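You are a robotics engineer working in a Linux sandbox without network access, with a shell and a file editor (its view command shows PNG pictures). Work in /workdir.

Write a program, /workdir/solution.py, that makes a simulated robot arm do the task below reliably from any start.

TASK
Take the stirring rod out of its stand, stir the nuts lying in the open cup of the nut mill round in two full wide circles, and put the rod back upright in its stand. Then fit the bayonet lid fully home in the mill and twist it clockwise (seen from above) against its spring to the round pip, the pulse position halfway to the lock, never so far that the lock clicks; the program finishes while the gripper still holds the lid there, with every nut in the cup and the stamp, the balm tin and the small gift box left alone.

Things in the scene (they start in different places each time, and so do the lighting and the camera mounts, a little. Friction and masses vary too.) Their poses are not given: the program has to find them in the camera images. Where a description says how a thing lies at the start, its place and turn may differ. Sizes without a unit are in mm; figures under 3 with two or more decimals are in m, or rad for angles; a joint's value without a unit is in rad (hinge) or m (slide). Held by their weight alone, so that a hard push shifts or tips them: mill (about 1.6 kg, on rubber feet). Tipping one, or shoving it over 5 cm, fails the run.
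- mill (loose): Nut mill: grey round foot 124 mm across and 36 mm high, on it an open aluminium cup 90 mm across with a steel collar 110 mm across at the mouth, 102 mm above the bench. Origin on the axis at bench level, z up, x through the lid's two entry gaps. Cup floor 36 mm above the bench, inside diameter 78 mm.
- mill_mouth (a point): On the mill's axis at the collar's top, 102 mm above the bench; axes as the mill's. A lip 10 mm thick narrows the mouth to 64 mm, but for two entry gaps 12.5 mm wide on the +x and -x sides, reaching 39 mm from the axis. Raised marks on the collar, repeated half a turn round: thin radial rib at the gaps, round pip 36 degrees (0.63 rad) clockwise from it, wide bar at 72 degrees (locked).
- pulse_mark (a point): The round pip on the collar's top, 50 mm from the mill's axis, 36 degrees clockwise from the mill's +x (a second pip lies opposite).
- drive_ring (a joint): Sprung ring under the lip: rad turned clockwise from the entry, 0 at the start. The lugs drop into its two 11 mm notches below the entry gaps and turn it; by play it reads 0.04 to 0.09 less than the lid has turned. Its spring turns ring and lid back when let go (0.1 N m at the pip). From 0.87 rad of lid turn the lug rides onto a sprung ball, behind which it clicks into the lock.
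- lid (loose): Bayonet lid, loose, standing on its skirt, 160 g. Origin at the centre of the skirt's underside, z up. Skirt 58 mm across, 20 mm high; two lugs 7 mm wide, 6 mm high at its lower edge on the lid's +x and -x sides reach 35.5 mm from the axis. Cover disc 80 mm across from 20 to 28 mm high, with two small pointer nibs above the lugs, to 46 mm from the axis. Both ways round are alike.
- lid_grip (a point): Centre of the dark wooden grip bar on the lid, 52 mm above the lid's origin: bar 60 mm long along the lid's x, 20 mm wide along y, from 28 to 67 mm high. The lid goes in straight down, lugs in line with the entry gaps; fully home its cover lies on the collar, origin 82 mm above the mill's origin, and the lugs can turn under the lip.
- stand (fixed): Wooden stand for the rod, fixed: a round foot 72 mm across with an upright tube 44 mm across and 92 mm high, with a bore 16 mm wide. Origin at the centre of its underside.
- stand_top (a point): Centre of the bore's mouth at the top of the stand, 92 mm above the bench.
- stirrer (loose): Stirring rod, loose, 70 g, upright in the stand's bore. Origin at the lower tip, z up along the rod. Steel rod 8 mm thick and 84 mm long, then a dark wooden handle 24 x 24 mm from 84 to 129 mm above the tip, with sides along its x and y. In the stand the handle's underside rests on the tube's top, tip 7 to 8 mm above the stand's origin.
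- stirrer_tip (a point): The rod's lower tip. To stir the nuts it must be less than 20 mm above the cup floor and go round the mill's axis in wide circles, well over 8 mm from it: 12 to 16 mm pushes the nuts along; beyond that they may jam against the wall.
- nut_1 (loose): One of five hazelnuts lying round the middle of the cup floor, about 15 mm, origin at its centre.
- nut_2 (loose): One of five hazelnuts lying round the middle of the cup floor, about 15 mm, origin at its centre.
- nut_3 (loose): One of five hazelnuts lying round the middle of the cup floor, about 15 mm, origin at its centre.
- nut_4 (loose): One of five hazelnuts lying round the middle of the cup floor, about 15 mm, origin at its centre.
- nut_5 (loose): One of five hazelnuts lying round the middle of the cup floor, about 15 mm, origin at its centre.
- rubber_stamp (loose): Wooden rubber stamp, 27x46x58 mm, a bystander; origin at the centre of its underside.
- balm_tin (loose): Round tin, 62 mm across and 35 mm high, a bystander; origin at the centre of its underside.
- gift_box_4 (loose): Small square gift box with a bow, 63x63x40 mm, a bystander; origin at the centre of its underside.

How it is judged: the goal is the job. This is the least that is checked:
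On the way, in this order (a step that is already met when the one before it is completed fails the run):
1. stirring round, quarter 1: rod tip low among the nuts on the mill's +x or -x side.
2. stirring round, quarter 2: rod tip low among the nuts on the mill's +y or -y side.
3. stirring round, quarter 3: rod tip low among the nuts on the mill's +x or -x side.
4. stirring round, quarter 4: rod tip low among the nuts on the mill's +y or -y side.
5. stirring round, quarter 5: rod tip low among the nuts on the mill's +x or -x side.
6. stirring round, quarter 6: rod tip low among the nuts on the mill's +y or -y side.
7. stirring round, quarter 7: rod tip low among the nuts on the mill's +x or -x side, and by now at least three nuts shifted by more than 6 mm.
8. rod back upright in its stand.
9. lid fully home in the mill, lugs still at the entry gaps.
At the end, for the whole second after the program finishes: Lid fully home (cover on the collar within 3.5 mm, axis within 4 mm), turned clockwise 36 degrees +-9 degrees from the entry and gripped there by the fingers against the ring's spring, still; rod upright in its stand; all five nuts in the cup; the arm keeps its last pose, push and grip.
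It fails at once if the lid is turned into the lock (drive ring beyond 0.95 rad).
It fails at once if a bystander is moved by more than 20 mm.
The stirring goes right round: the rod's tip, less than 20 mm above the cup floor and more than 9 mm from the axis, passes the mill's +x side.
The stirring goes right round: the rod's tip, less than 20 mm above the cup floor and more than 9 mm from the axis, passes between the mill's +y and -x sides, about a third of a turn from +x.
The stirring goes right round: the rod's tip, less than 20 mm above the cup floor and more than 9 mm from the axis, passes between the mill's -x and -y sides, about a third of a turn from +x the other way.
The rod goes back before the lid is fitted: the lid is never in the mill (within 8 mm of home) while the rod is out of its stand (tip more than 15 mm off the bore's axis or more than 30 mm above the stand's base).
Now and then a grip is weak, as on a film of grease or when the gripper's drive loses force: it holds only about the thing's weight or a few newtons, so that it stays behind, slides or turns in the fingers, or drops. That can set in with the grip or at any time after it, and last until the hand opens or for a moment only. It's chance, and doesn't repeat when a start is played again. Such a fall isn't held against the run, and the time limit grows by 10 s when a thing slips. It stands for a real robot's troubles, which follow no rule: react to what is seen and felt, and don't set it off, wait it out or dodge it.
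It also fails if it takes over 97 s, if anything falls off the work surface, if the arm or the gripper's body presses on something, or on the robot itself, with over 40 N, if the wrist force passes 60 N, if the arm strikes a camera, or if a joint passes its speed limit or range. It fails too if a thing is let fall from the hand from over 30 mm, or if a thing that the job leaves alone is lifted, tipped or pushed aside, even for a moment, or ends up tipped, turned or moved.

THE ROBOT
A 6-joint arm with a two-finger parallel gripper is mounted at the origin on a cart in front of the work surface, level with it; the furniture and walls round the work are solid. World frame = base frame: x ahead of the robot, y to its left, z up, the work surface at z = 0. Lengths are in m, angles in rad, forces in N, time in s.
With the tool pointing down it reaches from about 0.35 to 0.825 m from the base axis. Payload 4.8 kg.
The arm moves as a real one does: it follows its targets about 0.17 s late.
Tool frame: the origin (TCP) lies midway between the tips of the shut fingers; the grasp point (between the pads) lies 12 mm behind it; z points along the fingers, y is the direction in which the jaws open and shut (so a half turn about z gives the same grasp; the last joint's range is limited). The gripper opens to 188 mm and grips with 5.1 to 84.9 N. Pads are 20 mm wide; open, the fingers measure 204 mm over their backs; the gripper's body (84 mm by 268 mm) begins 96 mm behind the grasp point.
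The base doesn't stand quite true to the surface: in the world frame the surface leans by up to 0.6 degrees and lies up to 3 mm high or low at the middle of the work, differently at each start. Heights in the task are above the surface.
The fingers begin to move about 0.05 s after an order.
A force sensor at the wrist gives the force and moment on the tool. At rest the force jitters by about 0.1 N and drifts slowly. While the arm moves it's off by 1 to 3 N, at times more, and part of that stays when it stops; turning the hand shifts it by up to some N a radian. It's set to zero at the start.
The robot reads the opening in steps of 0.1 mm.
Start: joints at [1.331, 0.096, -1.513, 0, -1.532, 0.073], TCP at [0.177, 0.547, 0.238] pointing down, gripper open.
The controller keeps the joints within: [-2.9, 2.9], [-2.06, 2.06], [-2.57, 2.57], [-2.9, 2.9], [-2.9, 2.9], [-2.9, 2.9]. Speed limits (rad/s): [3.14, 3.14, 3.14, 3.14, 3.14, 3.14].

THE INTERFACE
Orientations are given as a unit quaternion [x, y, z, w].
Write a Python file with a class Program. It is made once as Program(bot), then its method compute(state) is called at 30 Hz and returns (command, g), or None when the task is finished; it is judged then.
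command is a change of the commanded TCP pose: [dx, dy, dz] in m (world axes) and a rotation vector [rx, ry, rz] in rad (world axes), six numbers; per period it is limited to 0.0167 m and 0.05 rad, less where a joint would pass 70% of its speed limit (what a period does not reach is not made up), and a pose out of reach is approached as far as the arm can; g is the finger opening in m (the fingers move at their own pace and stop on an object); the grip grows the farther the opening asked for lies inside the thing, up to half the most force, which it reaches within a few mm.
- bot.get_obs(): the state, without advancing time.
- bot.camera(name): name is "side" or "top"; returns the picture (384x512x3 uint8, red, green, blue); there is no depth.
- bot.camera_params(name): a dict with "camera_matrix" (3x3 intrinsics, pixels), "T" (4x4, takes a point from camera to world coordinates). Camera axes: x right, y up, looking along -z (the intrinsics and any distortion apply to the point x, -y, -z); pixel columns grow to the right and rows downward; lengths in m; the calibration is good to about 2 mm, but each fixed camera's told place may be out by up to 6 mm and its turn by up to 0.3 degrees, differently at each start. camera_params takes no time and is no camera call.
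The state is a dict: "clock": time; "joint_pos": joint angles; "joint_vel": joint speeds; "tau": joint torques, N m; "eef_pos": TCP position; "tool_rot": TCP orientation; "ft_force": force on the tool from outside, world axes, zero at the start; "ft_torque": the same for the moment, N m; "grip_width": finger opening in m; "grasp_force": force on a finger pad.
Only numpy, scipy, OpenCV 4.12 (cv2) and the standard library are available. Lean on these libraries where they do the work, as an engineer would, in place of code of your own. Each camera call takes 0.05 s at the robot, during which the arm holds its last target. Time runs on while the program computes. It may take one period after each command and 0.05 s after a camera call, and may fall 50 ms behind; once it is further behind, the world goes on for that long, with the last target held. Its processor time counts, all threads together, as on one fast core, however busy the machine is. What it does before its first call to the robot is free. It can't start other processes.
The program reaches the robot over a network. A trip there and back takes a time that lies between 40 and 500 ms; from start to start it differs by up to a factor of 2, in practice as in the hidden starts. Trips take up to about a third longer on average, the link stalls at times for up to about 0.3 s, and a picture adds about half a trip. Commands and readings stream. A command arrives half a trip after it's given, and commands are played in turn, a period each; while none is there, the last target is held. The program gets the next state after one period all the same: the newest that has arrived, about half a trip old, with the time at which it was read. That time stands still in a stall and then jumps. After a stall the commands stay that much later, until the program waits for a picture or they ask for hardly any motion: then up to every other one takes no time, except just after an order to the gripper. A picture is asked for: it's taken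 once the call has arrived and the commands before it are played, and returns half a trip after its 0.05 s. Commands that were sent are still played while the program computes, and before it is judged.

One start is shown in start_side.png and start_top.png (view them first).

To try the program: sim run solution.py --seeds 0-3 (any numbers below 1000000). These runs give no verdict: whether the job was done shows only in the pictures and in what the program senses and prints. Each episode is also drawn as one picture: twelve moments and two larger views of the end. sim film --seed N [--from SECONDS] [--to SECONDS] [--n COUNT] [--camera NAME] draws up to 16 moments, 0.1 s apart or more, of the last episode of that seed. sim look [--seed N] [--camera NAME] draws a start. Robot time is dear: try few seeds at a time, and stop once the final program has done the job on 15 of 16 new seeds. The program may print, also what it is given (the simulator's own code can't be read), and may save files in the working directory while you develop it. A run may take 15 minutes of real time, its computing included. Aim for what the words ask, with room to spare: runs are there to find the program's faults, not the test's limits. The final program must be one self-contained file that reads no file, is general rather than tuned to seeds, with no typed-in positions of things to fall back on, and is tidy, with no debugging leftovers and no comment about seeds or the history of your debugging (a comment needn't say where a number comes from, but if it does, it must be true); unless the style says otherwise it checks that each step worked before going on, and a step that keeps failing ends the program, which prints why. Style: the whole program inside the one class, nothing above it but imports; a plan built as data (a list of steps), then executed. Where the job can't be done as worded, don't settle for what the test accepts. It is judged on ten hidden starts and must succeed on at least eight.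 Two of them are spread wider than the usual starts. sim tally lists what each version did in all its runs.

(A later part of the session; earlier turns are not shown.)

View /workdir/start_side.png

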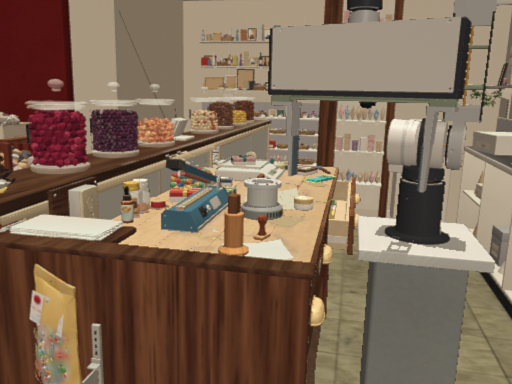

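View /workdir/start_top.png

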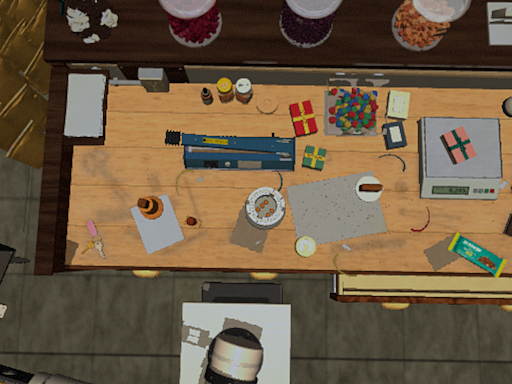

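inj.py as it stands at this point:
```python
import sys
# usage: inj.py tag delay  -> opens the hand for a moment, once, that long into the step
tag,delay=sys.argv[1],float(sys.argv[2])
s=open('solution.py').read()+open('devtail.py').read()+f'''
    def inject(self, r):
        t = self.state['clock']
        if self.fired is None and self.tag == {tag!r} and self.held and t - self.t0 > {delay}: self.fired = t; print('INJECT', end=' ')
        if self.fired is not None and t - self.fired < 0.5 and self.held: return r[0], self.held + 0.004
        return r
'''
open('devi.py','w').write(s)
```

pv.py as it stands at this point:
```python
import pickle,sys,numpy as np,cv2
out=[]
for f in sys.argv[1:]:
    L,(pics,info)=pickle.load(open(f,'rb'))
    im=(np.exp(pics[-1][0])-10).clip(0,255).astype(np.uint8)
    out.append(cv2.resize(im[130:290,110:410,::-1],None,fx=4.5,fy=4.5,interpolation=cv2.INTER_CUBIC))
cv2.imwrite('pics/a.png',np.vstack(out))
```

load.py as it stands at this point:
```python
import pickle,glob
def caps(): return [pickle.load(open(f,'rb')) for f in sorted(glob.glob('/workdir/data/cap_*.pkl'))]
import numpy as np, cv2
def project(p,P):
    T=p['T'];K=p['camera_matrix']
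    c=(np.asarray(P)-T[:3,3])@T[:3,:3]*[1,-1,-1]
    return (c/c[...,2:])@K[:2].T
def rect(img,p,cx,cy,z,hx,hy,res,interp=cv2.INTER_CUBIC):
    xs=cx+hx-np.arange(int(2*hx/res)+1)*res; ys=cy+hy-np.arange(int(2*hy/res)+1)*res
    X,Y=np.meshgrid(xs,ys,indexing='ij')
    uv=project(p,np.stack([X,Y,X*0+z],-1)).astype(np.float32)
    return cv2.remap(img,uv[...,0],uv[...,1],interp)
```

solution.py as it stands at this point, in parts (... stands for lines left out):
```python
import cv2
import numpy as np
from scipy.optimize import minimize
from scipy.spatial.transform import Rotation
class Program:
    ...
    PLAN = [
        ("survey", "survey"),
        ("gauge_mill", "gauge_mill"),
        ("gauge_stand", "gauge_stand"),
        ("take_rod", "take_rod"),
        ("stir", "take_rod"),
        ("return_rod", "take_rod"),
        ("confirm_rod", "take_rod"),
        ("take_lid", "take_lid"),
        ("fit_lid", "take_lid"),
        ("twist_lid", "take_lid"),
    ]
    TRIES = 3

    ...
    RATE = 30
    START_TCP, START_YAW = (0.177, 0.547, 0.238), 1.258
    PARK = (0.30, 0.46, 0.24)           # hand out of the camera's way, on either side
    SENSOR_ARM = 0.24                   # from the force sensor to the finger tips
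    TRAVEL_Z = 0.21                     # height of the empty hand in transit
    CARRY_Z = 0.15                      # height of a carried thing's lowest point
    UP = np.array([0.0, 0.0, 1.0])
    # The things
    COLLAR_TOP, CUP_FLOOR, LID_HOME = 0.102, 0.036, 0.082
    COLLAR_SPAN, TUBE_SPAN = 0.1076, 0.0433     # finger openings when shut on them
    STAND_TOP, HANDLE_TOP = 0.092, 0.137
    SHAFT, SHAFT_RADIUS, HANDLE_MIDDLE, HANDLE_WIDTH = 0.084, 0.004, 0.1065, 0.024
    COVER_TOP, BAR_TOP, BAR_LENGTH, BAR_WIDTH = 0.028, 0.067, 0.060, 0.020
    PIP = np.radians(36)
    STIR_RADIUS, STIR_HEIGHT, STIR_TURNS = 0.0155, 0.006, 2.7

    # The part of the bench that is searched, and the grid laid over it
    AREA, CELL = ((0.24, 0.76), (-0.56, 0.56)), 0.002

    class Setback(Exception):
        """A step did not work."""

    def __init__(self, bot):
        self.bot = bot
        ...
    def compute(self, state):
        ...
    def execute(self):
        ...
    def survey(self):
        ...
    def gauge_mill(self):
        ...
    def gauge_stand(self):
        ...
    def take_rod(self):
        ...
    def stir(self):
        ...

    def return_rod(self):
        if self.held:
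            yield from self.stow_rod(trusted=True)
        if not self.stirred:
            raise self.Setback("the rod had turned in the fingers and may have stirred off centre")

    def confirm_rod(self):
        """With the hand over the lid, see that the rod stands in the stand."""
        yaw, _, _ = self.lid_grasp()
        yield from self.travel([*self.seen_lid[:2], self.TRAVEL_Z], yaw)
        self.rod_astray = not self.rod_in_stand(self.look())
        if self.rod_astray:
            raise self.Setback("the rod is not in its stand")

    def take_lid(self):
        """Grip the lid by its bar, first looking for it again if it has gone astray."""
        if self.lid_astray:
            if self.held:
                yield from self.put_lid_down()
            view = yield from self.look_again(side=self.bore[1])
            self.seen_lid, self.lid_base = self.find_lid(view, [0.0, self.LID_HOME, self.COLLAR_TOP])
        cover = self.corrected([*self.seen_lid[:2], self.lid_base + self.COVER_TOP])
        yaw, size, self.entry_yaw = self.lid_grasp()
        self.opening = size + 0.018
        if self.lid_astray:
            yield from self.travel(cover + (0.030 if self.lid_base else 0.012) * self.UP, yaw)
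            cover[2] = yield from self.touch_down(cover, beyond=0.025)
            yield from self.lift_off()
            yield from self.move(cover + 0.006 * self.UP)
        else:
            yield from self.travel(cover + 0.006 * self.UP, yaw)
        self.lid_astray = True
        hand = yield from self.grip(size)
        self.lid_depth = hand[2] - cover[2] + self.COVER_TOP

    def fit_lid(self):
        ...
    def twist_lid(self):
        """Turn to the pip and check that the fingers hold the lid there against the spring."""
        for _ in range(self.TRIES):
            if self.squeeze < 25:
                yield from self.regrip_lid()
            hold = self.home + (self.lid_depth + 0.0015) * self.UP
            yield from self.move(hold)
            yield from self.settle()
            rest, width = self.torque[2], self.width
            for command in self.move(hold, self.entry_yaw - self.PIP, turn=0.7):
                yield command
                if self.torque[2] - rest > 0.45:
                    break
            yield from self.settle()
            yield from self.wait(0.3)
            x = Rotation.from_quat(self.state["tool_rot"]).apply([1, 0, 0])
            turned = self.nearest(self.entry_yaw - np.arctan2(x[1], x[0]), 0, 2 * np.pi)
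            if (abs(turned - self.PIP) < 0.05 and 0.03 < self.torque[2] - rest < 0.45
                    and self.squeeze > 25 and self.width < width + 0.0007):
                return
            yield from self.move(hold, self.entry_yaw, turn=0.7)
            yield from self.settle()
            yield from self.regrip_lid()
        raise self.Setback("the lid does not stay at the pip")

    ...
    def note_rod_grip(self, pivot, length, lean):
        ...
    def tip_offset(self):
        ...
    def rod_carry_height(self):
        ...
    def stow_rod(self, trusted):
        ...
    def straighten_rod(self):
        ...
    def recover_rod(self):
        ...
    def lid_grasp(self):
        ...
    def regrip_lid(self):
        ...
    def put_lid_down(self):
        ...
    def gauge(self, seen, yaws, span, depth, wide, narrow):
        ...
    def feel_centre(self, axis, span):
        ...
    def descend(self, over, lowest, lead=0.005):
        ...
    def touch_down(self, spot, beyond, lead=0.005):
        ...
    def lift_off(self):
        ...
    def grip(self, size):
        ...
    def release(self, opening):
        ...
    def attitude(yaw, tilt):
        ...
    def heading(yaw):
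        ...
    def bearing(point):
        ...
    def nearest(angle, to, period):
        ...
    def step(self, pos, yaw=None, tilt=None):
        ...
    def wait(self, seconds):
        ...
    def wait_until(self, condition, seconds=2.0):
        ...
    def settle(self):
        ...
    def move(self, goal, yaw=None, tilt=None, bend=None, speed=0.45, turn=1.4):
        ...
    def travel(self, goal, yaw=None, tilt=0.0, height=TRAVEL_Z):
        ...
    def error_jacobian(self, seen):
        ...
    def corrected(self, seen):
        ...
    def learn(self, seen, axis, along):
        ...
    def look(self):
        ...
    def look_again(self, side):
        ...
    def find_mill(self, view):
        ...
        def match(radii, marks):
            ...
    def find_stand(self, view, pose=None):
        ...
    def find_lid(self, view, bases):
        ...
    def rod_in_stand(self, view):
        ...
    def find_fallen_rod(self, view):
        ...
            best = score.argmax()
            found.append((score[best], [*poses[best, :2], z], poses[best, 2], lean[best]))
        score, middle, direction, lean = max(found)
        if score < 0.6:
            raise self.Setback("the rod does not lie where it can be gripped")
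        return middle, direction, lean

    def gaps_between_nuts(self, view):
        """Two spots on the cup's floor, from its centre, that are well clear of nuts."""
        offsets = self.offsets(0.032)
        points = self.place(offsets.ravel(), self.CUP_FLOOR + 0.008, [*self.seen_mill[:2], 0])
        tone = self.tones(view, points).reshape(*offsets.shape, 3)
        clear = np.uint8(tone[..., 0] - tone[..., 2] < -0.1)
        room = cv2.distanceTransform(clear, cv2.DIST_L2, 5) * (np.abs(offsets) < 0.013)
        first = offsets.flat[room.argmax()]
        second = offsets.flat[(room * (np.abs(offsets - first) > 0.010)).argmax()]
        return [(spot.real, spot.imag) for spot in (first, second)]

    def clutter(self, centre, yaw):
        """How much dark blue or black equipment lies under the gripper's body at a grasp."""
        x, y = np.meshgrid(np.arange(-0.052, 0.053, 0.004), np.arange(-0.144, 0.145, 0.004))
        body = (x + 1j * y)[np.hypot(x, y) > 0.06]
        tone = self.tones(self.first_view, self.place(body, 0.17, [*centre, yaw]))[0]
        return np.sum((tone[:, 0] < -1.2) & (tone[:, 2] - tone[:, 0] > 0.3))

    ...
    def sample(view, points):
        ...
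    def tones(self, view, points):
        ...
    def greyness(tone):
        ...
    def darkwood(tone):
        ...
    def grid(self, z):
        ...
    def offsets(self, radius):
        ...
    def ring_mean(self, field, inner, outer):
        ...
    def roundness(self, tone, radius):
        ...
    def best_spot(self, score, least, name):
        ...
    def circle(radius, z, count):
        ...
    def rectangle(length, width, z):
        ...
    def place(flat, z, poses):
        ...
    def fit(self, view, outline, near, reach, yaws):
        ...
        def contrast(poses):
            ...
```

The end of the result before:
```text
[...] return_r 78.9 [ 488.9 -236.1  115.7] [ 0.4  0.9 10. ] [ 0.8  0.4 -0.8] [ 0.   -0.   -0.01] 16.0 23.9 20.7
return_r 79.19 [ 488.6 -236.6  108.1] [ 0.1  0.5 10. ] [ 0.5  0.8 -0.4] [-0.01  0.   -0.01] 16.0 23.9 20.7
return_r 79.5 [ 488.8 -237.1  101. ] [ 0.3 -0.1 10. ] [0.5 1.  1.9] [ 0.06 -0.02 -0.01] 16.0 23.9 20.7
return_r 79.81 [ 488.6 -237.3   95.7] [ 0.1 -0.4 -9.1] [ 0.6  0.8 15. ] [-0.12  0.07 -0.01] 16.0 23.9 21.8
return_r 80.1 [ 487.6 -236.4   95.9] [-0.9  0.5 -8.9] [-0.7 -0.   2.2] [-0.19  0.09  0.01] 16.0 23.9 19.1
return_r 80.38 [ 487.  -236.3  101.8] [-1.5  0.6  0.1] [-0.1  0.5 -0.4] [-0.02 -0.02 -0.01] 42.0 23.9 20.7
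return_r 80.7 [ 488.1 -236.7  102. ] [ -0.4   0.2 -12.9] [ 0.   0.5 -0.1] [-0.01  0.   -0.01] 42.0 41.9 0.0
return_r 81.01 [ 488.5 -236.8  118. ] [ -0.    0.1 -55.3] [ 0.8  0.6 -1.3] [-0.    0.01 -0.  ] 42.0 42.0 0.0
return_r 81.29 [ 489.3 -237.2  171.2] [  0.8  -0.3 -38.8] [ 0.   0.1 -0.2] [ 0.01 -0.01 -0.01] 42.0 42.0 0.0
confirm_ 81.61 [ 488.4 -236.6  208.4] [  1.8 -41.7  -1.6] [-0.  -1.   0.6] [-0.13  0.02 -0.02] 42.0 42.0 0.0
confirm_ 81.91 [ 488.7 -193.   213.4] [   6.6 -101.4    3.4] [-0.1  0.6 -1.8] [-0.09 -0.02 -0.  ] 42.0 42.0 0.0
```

```bash
cd /workdir; sed -i 's/self.squeeze < 25/self.squeeze < 35/; s/self.squeeze > 25/self.squeeze > 35/' solution.py
python3 inj.py fit_lid 1.25; cp devi.py d1.py; python3 inj.py fit_lid 3.3; cp devi.py d2.py; sim run d1.py --seeds 10,12 | grep -v drawn; sim run d2.py --seeds 11,13 | grep -v drawn
```

```text
seed 10: ran (55.82 s, 0.95 s of it while the program computed)
  peaks (forces smoothed over 0.04 s; joint_speed as a share of its limit): {'wrist_N': 26.85, 'joint_speed': 0.44}
  printed:
    0.0:survey 0.0:gauge_mill data/log_1799216578767902914.pkl [dz 2.4] 12.4:gauge_stand [dz -1.1] 
      dmill [ 0.0106 -2.2837] 2.4 dstand [ 1.7424 -3.7372] 1.3 at [ 0.4354 -0.047 ] [ 0.4372 -0.2978] [0.4543 0.2499 0.8938]
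    21.8:take_rod 22.5:stir [dz 0.5] 36.5:return_rod [dz -0.1] 43.3:confirm_rod 45.8:take_lid w 0.02 48.0:fit_lid INJECT 50.1 s, fit_lid: the thing slipped out of the fingers
    50.1:take_lid 52.7 s, take_lid: no upright lid is to be seen
    52.7:take_lid 53.4 s, take_lid: no upright lid is to be seen
    53.4:take_lid 54.0 s, take_lid: no upright lid is to be seen
    Stopping: take_lid keeps failing.
    WEAK fit_lid 49.55 50.0917 17 0.0
    peak return_rod 42.375 [-3.0577  2.604  27.934 ] qmax [1.3323 0.4163 2.0745 0.0057 1.5638 1.4506]
seed 12: ran (69.53 s, 0.47 s of it while the program computed)
  peaks (forces smoothed over 0.04 s; joint_speed as a share of its limit): {'wrist_N': 25.14, 'joint_speed': 0.48}
  printed:
    0.0:survey 0.0:gauge_mill data/log_1799216578342488899.pkl [dz 1.5] 11.2:gauge_stand [dz 1.1] 
      dmill [-0.4061 -4.2576] 1.5 dstand [ 1.5454 -5.3973] 2.4 at [0.4479 0.0157] [ 0.326  -0.3833] [0.4842 0.3973 1.0706]
    20.7:take_rod 21.4:stir [dz 0.4] 35.0:return_rod [dz -0.1] 42.8:confirm_rod 45.5:take_lid w 0.02 47.7:fit_lid INJECT 49.9 s, fit_lid: the thing slipped out of the fingers
    49.9:take_lid [dz -1.7] w 0.02 59.7:fit_lid [dz 0.3] 65.9:twist_lid 
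      end [-1.6561  1.4486 10.0008] [ 0.2159 -0.0809  0.1857] [-0.001   0.0034 -0.0015]
    Done: the lid is held at the pip.
    WEAK fit_lid 49.2167 49.8833 21 0.0
    peak return_rod 41.8167 [-3.9297  3.7921 26.5153] qmax [1.3282 0.5328 2.0676 0.0084 1.6008 2.2567]
2 run
seed 11: ran (70.87 s, 0.5 s of it while the program computed)
  peaks (forces smoothed over 0.04 s; joint_speed as a share of its limit): {'wrist_N': 30.71, 'joint_speed': 0.44}
  printed:
    0.0:survey 0.0:gauge_mill data/log_1799216682433754111.pkl [dz -2.5] 11.1:gauge_stand [dz -0.5] 
      dmill [8.2366 1.5314] -2.5 dstand [8.7246 0.3311] -2.2 at [0.4634 0.1129] [ 0.3927 -0.198 ] [0.462  0.3127 2.7059]
    21.1:take_rod 23.0:stir [dz 0.2] 36.9:return_rod [dz -0.2] 44.4:confirm_rod 46.1:take_lid w 0.02 48.6:fit_lid INJECT 52.7 s, fit_lid: the thing slipped out of the fingers
    52.7:take_lid [dz -0.2] w 0.02 62.6:fit_lid [dz -0.0] 67.1:twist_lid 
      end [-0.8403 -0.3003 10.1717] [ 0.0282 -0.0149  0.1643] [ 0.0003 -0.     -0.0016]
    Done: the lid is held at the pip.
    WEAK fit_lid 52.1083 52.6417 17 0.0
    peak return_rod 43.4083 [-5.5375  3.1937 31.9202] qmax [1.3294 0.3234 2.0821 0.0048 1.5699 1.6913]
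seed 13: ran (72.47 s, 0.49 s of it while the program computed)
  peaks (forces smoothed over 0.04 s; joint_speed as a share of its limit): {'wrist_N': 25.54, 'joint_speed': 0.59}
  printed:
    0.0:survey 0.0:gauge_mill data/log_1799216682378872132.pkl [dz 1.0] 11.9:gauge_stand [dz 1.1] 
      dmill [-4.033  -2.1754] 1.0 dstand [-5.5833 -1.8149] 1.8 at [ 0.4308 -0.0966] [0.4391 0.3171] [ 0.4821 -0.293   0.6273]
    23.0:take_rod 23.7:stir [dz 0.4] 37.7:return_rod [dz -0.1] 44.8:confirm_rod 47.0:take_lid w 0.02 49.2:fit_lid INJECT 53.3 s, fit_lid: the thing slipped out of the fingers
    53.3:take_lid [dz -20.0] w 0.02 64.2:fit_lid [dz -0.2] 68.8:twist_lid 
      end [ 0.9049 -0.3103  8.3707] [-0.1842  0.099   0.1334] [ 0.0001  0.0004 -0.0015]
    Done: the lid is held at the pip.
    WEAK fit_lid 52.675 53.25 18 0.0
    peak return_rod 43.875 [-3.9511 -0.6512 26.7437] qmax [1.3316 0.4556 2.057  0.0046 1.5816 1.3703]
2 run
```

```bash
cd /workdir; python3 pv.py data/log_1799216578767902914.pkl; python3 - <<'E'
import pickle,numpy as np,cv2,glob
from solution import Program
out=[]
for f in sorted(glob.glob('data/log_*'))[-10:]:
    L,x=pickle.load(open(f,'rb'))
    if not isinstance(x,tuple) or len(x[0])<2: continue
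    pics,info=x
    P=Program(None); vars(P).update(info)
    o=P.offsets(.06); g=np.arange(.06,-.06,-.0006); pts=np.stack(np.broadcast_arrays(g[:,None]+P.seen_mill[0],g[None]+P.seen_mill[1],.044),-1)
    out.append(np.vstack([(np.exp(P.sample(v,pts))-10).clip(0,255).astype(np.uint8) for v in pics[:2]]))
cv2.imwrite('pics/b.png',np.hstack(out)[...,::-1])
E
```

View /workdir/pics/a.png

View /workdir/pics/b.png

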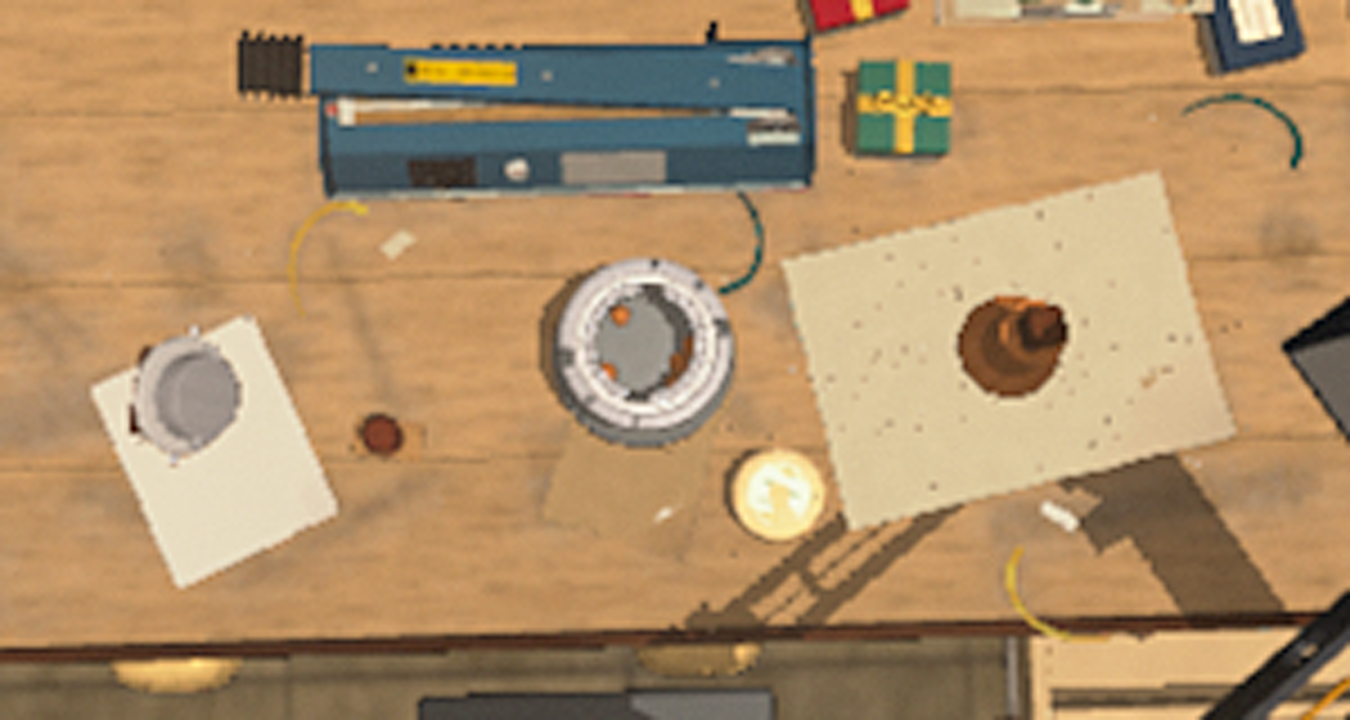

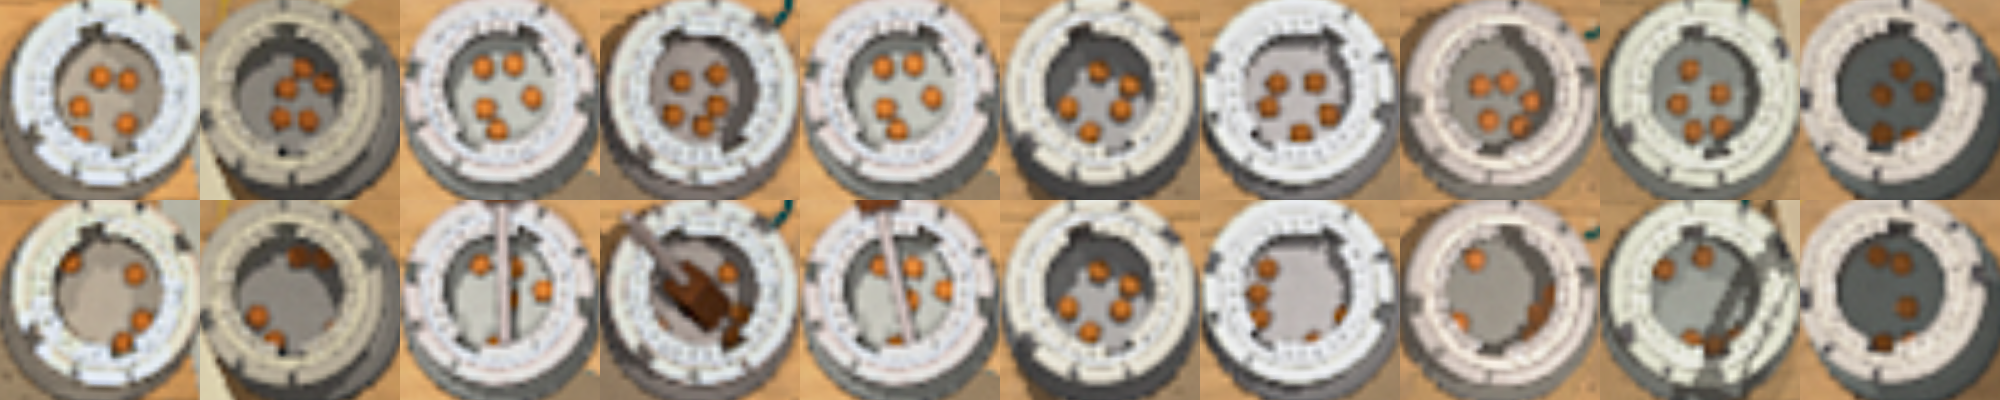

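```bash
cd /workdir; cat > nuts.py <<'E'
import pickle,numpy as np,cv2,glob
from scipy import ndimage as ni
from solution import Program
from load import caps
np.set_printoptions(precision=1,suppress=True,linewidth=200)
def nuts(P,v):
    o=P.offsets(.036)
    t=P.tones(v,P.place(o.ravel(),.044,[*P.seen_mill[:2],0])).reshape(*o.shape,3)
    m=P.ring_mean((t[...,0]-t[...,2]>-.05)&(abs(o)<.038),0,.006)
    m=cv2.GaussianBlur(m,(0,0),1);r=[]
    while m.max()>.3 and len(r)<5:
        k=o.flat[m.argmax()]; r.append(k); m=m*(abs(o-k)>.012)
    return np.array(r)*1e3
P=Program(None)
for d in caps():
    v=(np.log(d['top'][0].astype(np.float32)+10),d['top_p']); P.bench_tone=np.median(P.sample(v,P.grid(0)),axis=(0,1)); P.seen_mill=P.find_mill(v)
    print(np.sort(abs(nuts(P,v))))
for f in sorted(glob.glob('data/log_*')):
    L,x=pickle.load(open(f,'rb'))
    if not isinstance(x,tuple) or len(x[0])<2: continue
    pics,info=x
    P=Program(None); vars(P).update(info)
    a,b=nuts(P,pics[0]),nuts(P,pics[1])
    p=np.array([s['eef_pos'] for s in L if s['tag']=='stir' and s['eef_pos'][2]<.145]); 
    r=np.hypot(*(p[:,:2]-P.mill[:2]).T)*1e3 if len(p) else [0]
    print(np.sort(abs(a)),np.sort(abs(b)),np.sort(abs(a[:,None]-b[None]).min(1)),np.percentile(r,[30,60,95]))
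E
python3 nuts.py
```

```text
[11.3 12.6 15.6 17.2 18.1]
[11.7 20.  20.1 20.1 20.1]
[10.8 15.6 18.1 19.7 20. ]
[11.7 18.  18.4 20.6 21.5]
[10.  11.7 13.4 15.6 24. ]
[10.8 14.1 17.  17.9 18.9]
[14.  15.6 17.1 18.1 19.7]
[16.1 17.1 18.1 20.4 24.3]
[12.6 14.  20.  21.3 21.6]
[13.4 18.1 19.7 20.4 20.9]
[10.8 15.2 18.  20.4 23.3]
[10.8 13.4 14.4 20.  20. ]
[14.1 17.2 17.9 18.4 20. ]
[12.2 12.6 18.4 19.  20. ]
[16.5 18.9 20.  20.9 21.3]
[12.8 14.1 17.  17.1 20.1]
[12.6 14.  20.  21.3 21.6] [25.6 26.8 28.4 29.5] [ 5.7  8.2 19.7 26.7 27.2] [ 14.5  16.1 348.7]
[11.3 12.6 15.6 17.2 18.1] [26.  26.8 27.8 27.9] [ 8.2 14.  14.1 19.7 21.6] [ 14.5  16.5 440.7]
[10.  18.1 20.1 22.4 23.4] [ 8.  22.4 25.1 26.7] [ 2.8  2.8  7.2 17.1 20.6] [  5.8  15.4 239.6]
[10.8 14.1 17.  17.9 18.9] [ 2.  10.8 12.  12.6 14.6] [ 2.8  4.   8.2 10.8 13.4] [348.8 348.9 349.4]
[10.  18.1 20.1 22.4 23.4] [ 8.  21.5 24.4 26.7] [ 2.   4.   7.2 17.1 20.6] [ 13.7  16.  239.5]
[13.4 18.1 19.7 20.4 20.9] [13.4 18.1 19.7 20.4 20.9] [0. 0. 0. 0. 0.] [ 14.8  16.2 378.5]
[14.1 17.2 17.9 18.4 20. ] [25.3 26.  26.3 26.9] [ 8.   8.5 10.  22.8 26. ] [ 15.   16.  417.1]
[12.6 14.4 14.4 18.  20. ] [23.4 26.8 26.9 28.8 30.1] [ 7.2  8.9 16.  16.5 23.3] [ 12.6  16.4 250. ]
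[12.2 12.6 18.4 19.  20. ] [24.3 26.1 27.2 28.4] [ 6.  10.8 11.3 22.4 24.2] [ 14.7  15.9 413.7]
[10.8 15.2 18.  20.9 23.3] [ 5.7 22.  27.9 29.5] [ 4.   6.3 14.1 16.1 16.1] [ 14.5  15.9 318.9]
```

```bash
cd /workdir; python3 - <<'E'
s=open('solution.py').read()
def rep(a,b):
    global s
    assert s.count(a)==1,a
    s=s.replace(a,b)
rep("0.0155, 0.006, 2.7","0.016, 0.005, 2.7")
rep("((0.24, 0.76), (-0.56, 0.56))","((0.22, 0.80), (-0.62, 0.60))")
rep('("confirm_rod", "take_rod")','("confirm_stirring", "take_rod")')
a=s.index("    def confirm_rod"); b=s.index("    def take_lid")
s=s[:a]+'''    def confirm_stirring(self):
        """With the hand over the lid, see that the rod is in its stand and the nuts have moved."""
        yaw, _, _ = self.lid_grasp()
        yield from self.travel([*self.seen_lid[:2], self.TRAVEL_Z], yaw)
        view = self.last_view = self.look()
        self.rod_astray = not self.rod_in_stand(view)
        if self.rod_astray:
            raise self.Setback("the rod is not in its stand")
        nuts = self.find_nuts(view)
        unmoved = sum(np.any(np.abs(nuts - nut) < 0.006) for nut in self.find_nuts(self.first_view))
        if unmoved > 2:
            self.stirred = False
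            raise self.Setback("too few nuts have moved")

'''+s[b:]
a=s.index("    def gaps_between_nuts"); b=s.index("    def clutter")
s=s[:a]+'''    def find_nuts(self, view):
        """The nuts that show through the mouth, as x + iy from the mill's axis."""
        offsets = self.offsets(0.036)
        points = self.place(offsets.ravel(), self.CUP_FLOOR + 0.008, [*self.seen_mill[:2], 0])
        tone = self.tones(view, points).reshape(*offsets.shape, 3)
        orange = (tone[..., 0] - tone[..., 2] > -0.05) & (np.abs(offsets) < 0.038)
        score = cv2.GaussianBlur(self.ring_mean(orange, 0, 0.006), (0, 0), 1)
        nuts = []
        while score.max() > 0.3 and len(nuts) < 5:
            nuts.append(offsets.flat[score.argmax()])
            score *= np.abs(offsets - nuts[-1]) > 0.012
        return np.array(nuts)

    def gaps_between_nuts(self, view):
        """Two spots on the cup's floor, from its centre, that are well clear of nuts."""
        spots = self.offsets(0.013).ravel()
        spots = spots[np.abs(spots) < 0.013]
        room = np.abs(spots[:, None] - self.find_nuts(view)).min(axis=1, initial=0.03)
        first = spots[room.argmax()]
        second = spots[(room * (np.abs(spots - first) > 0.010)).argmax()]
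        return [(spot.real, spot.imag) for spot in (first, second)]

'''+s[b:]
open('solution.py','w').write(s)
E
mkdir -p data/looks; for s in $(seq 100 179); do echo $s; done | xargs -P1 -I{} sh -c 'p=$(sim look --seed {} --camera top | cut -d" " -f2); mv $p data/looks/{}.png'
cat > pt.py <<'E'
import glob,numpy as np,cv2
from load import caps
from solution import Program
np.set_printoptions(precision=2,suppress=True,linewidth=200)
C=caps(); cam=C[1]['top_p']
class P(Program):
    def best_spot(s,S,least,name):
        i=np.unravel_index(S.argmax(),S.shape); S2=S.copy(); cv2.circle(S2,(int(i[1]),int(i[0])),20,0,-1)
        s.sc+= [S.max(),S2.max()]; return Program.best_spot(s,S,0,name)
p=P(None);R=[]
for f in sorted(glob.glob('data/looks/*')):
    v=(np.log(cv2.imread(f)[...,::-1].astype(np.float32)+10),cam); p.sc=[]
    p.bench_tone=np.median(p.sample(v,p.grid(0)),axis=(0,1)); p.seen_mill=m=p.find_mill(v); s,h=p.find_stand(v); l,_=p.find_lid(v,[0.])
    R.append([*p.sc,*m[:2],np.degrees(p.nearest(m[2],0,np.pi)),*s[:2],*l[:2],len(p.find_nuts(v)),np.linalg.norm(m[:2]-s[:2]),np.linalg.norm(m[:2]-l[:2]),np.linalg.norm(l[:2]-s[:2])])
R=np.array(R); print(R.min(0)); print(R.max(0)); print(np.sort(R[:,0])[:5],np.sort(R[:,2])[:5],np.sort(R[:,4])[:5]); print(np.sort(R[:,8]))
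print([(100+i,r[[9,10,11,12]]) for i,r in enumerate(R) if (r[11]>.55 and 0<r[12]) or (r[9]>.55 and r[10]>0) or abs(r[10])>.43 or abs(r[12])>.43 or r[10]*r[12]>0])
E
python3 pt.py
```

```text
[  0.34   0.05   0.27   0.03   0.38   0.2    0.42  -0.12 -32.5    0.35  -0.41   0.32  -0.42   5.     0.13   0.15   0.32]
[ 0.61  0.14  0.62  0.15  0.78  0.3   0.5   0.18 32.5   0.62  0.46  0.62  0.44  5.    0.53  0.53  0.82]
[0.34 0.38 0.4  0.44 0.44] [0.27 0.29 0.29 0.31 0.31] [0.38 0.4  0.44 0.45 0.48]
[-32.5 -32.5 -31.5 -29.5 -29.5 -27.5 -27.  -27.  -27.  -25.5 -25.  -25.  -25.  -22.5 -22.  -22.  -21.5 -21.  -19.5 -19.  -17.5 -17.5 -16.  -16.  -15.  -13.  -11.5 -11.  -10.5  -9.5  -8.   -8.   -7.
  -5.5  -5.   -5.   -5.   -3.   -1.5   0.    2.5   2.5   4.    5.5   5.5   6.5   7.5   9.5  10.5  11.5  12.   12.5  12.5  13.   15.   17.   17.5  17.5  18.   18.5  20.5  20.5  21.5  22.   22.   22.5
  24.   24.   24.   26.   26.   27.   28.   28.5  29.   29.5  30.   31.   31.   32.5]
[(101, array([ 0.49, -0.36,  0.62,  0.38])), (105, array([ 0.47, -0.27,  0.59,  0.32])), (119, array([ 0.41, -0.38,  0.57,  0.39])), (123, array([ 0.48, -0.28,  0.55,  0.29])), (129, array([ 0.44, -0.23,  0.6 ,  0.26])), (132, array([ 0.6 ,  0.26,  0.38, -0.31])), (135, array([ 0.49, -0.38,  0.6 ,  0.33])), (138, array([ 0.48,  0.46,  0.46, -0.36])), (140, array([ 0.55,  0.43,  0.39, -0.16])), (154, array([ 0.55,  0.27,  0.48, -0.37])), (155, array([ 0.45, -0.3 ,  0.59,  0.37])), (165, array([ 0.41, -0.36,  0.48,  0.44])), (167, array([ 0.45, -0.39,  0.57,  0.36])), (172, array([ 0.41, -0.14,  0.6 ,  0.39])), (178, array([ 0.59, -0.34,  0.56,  0.32]))]
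```

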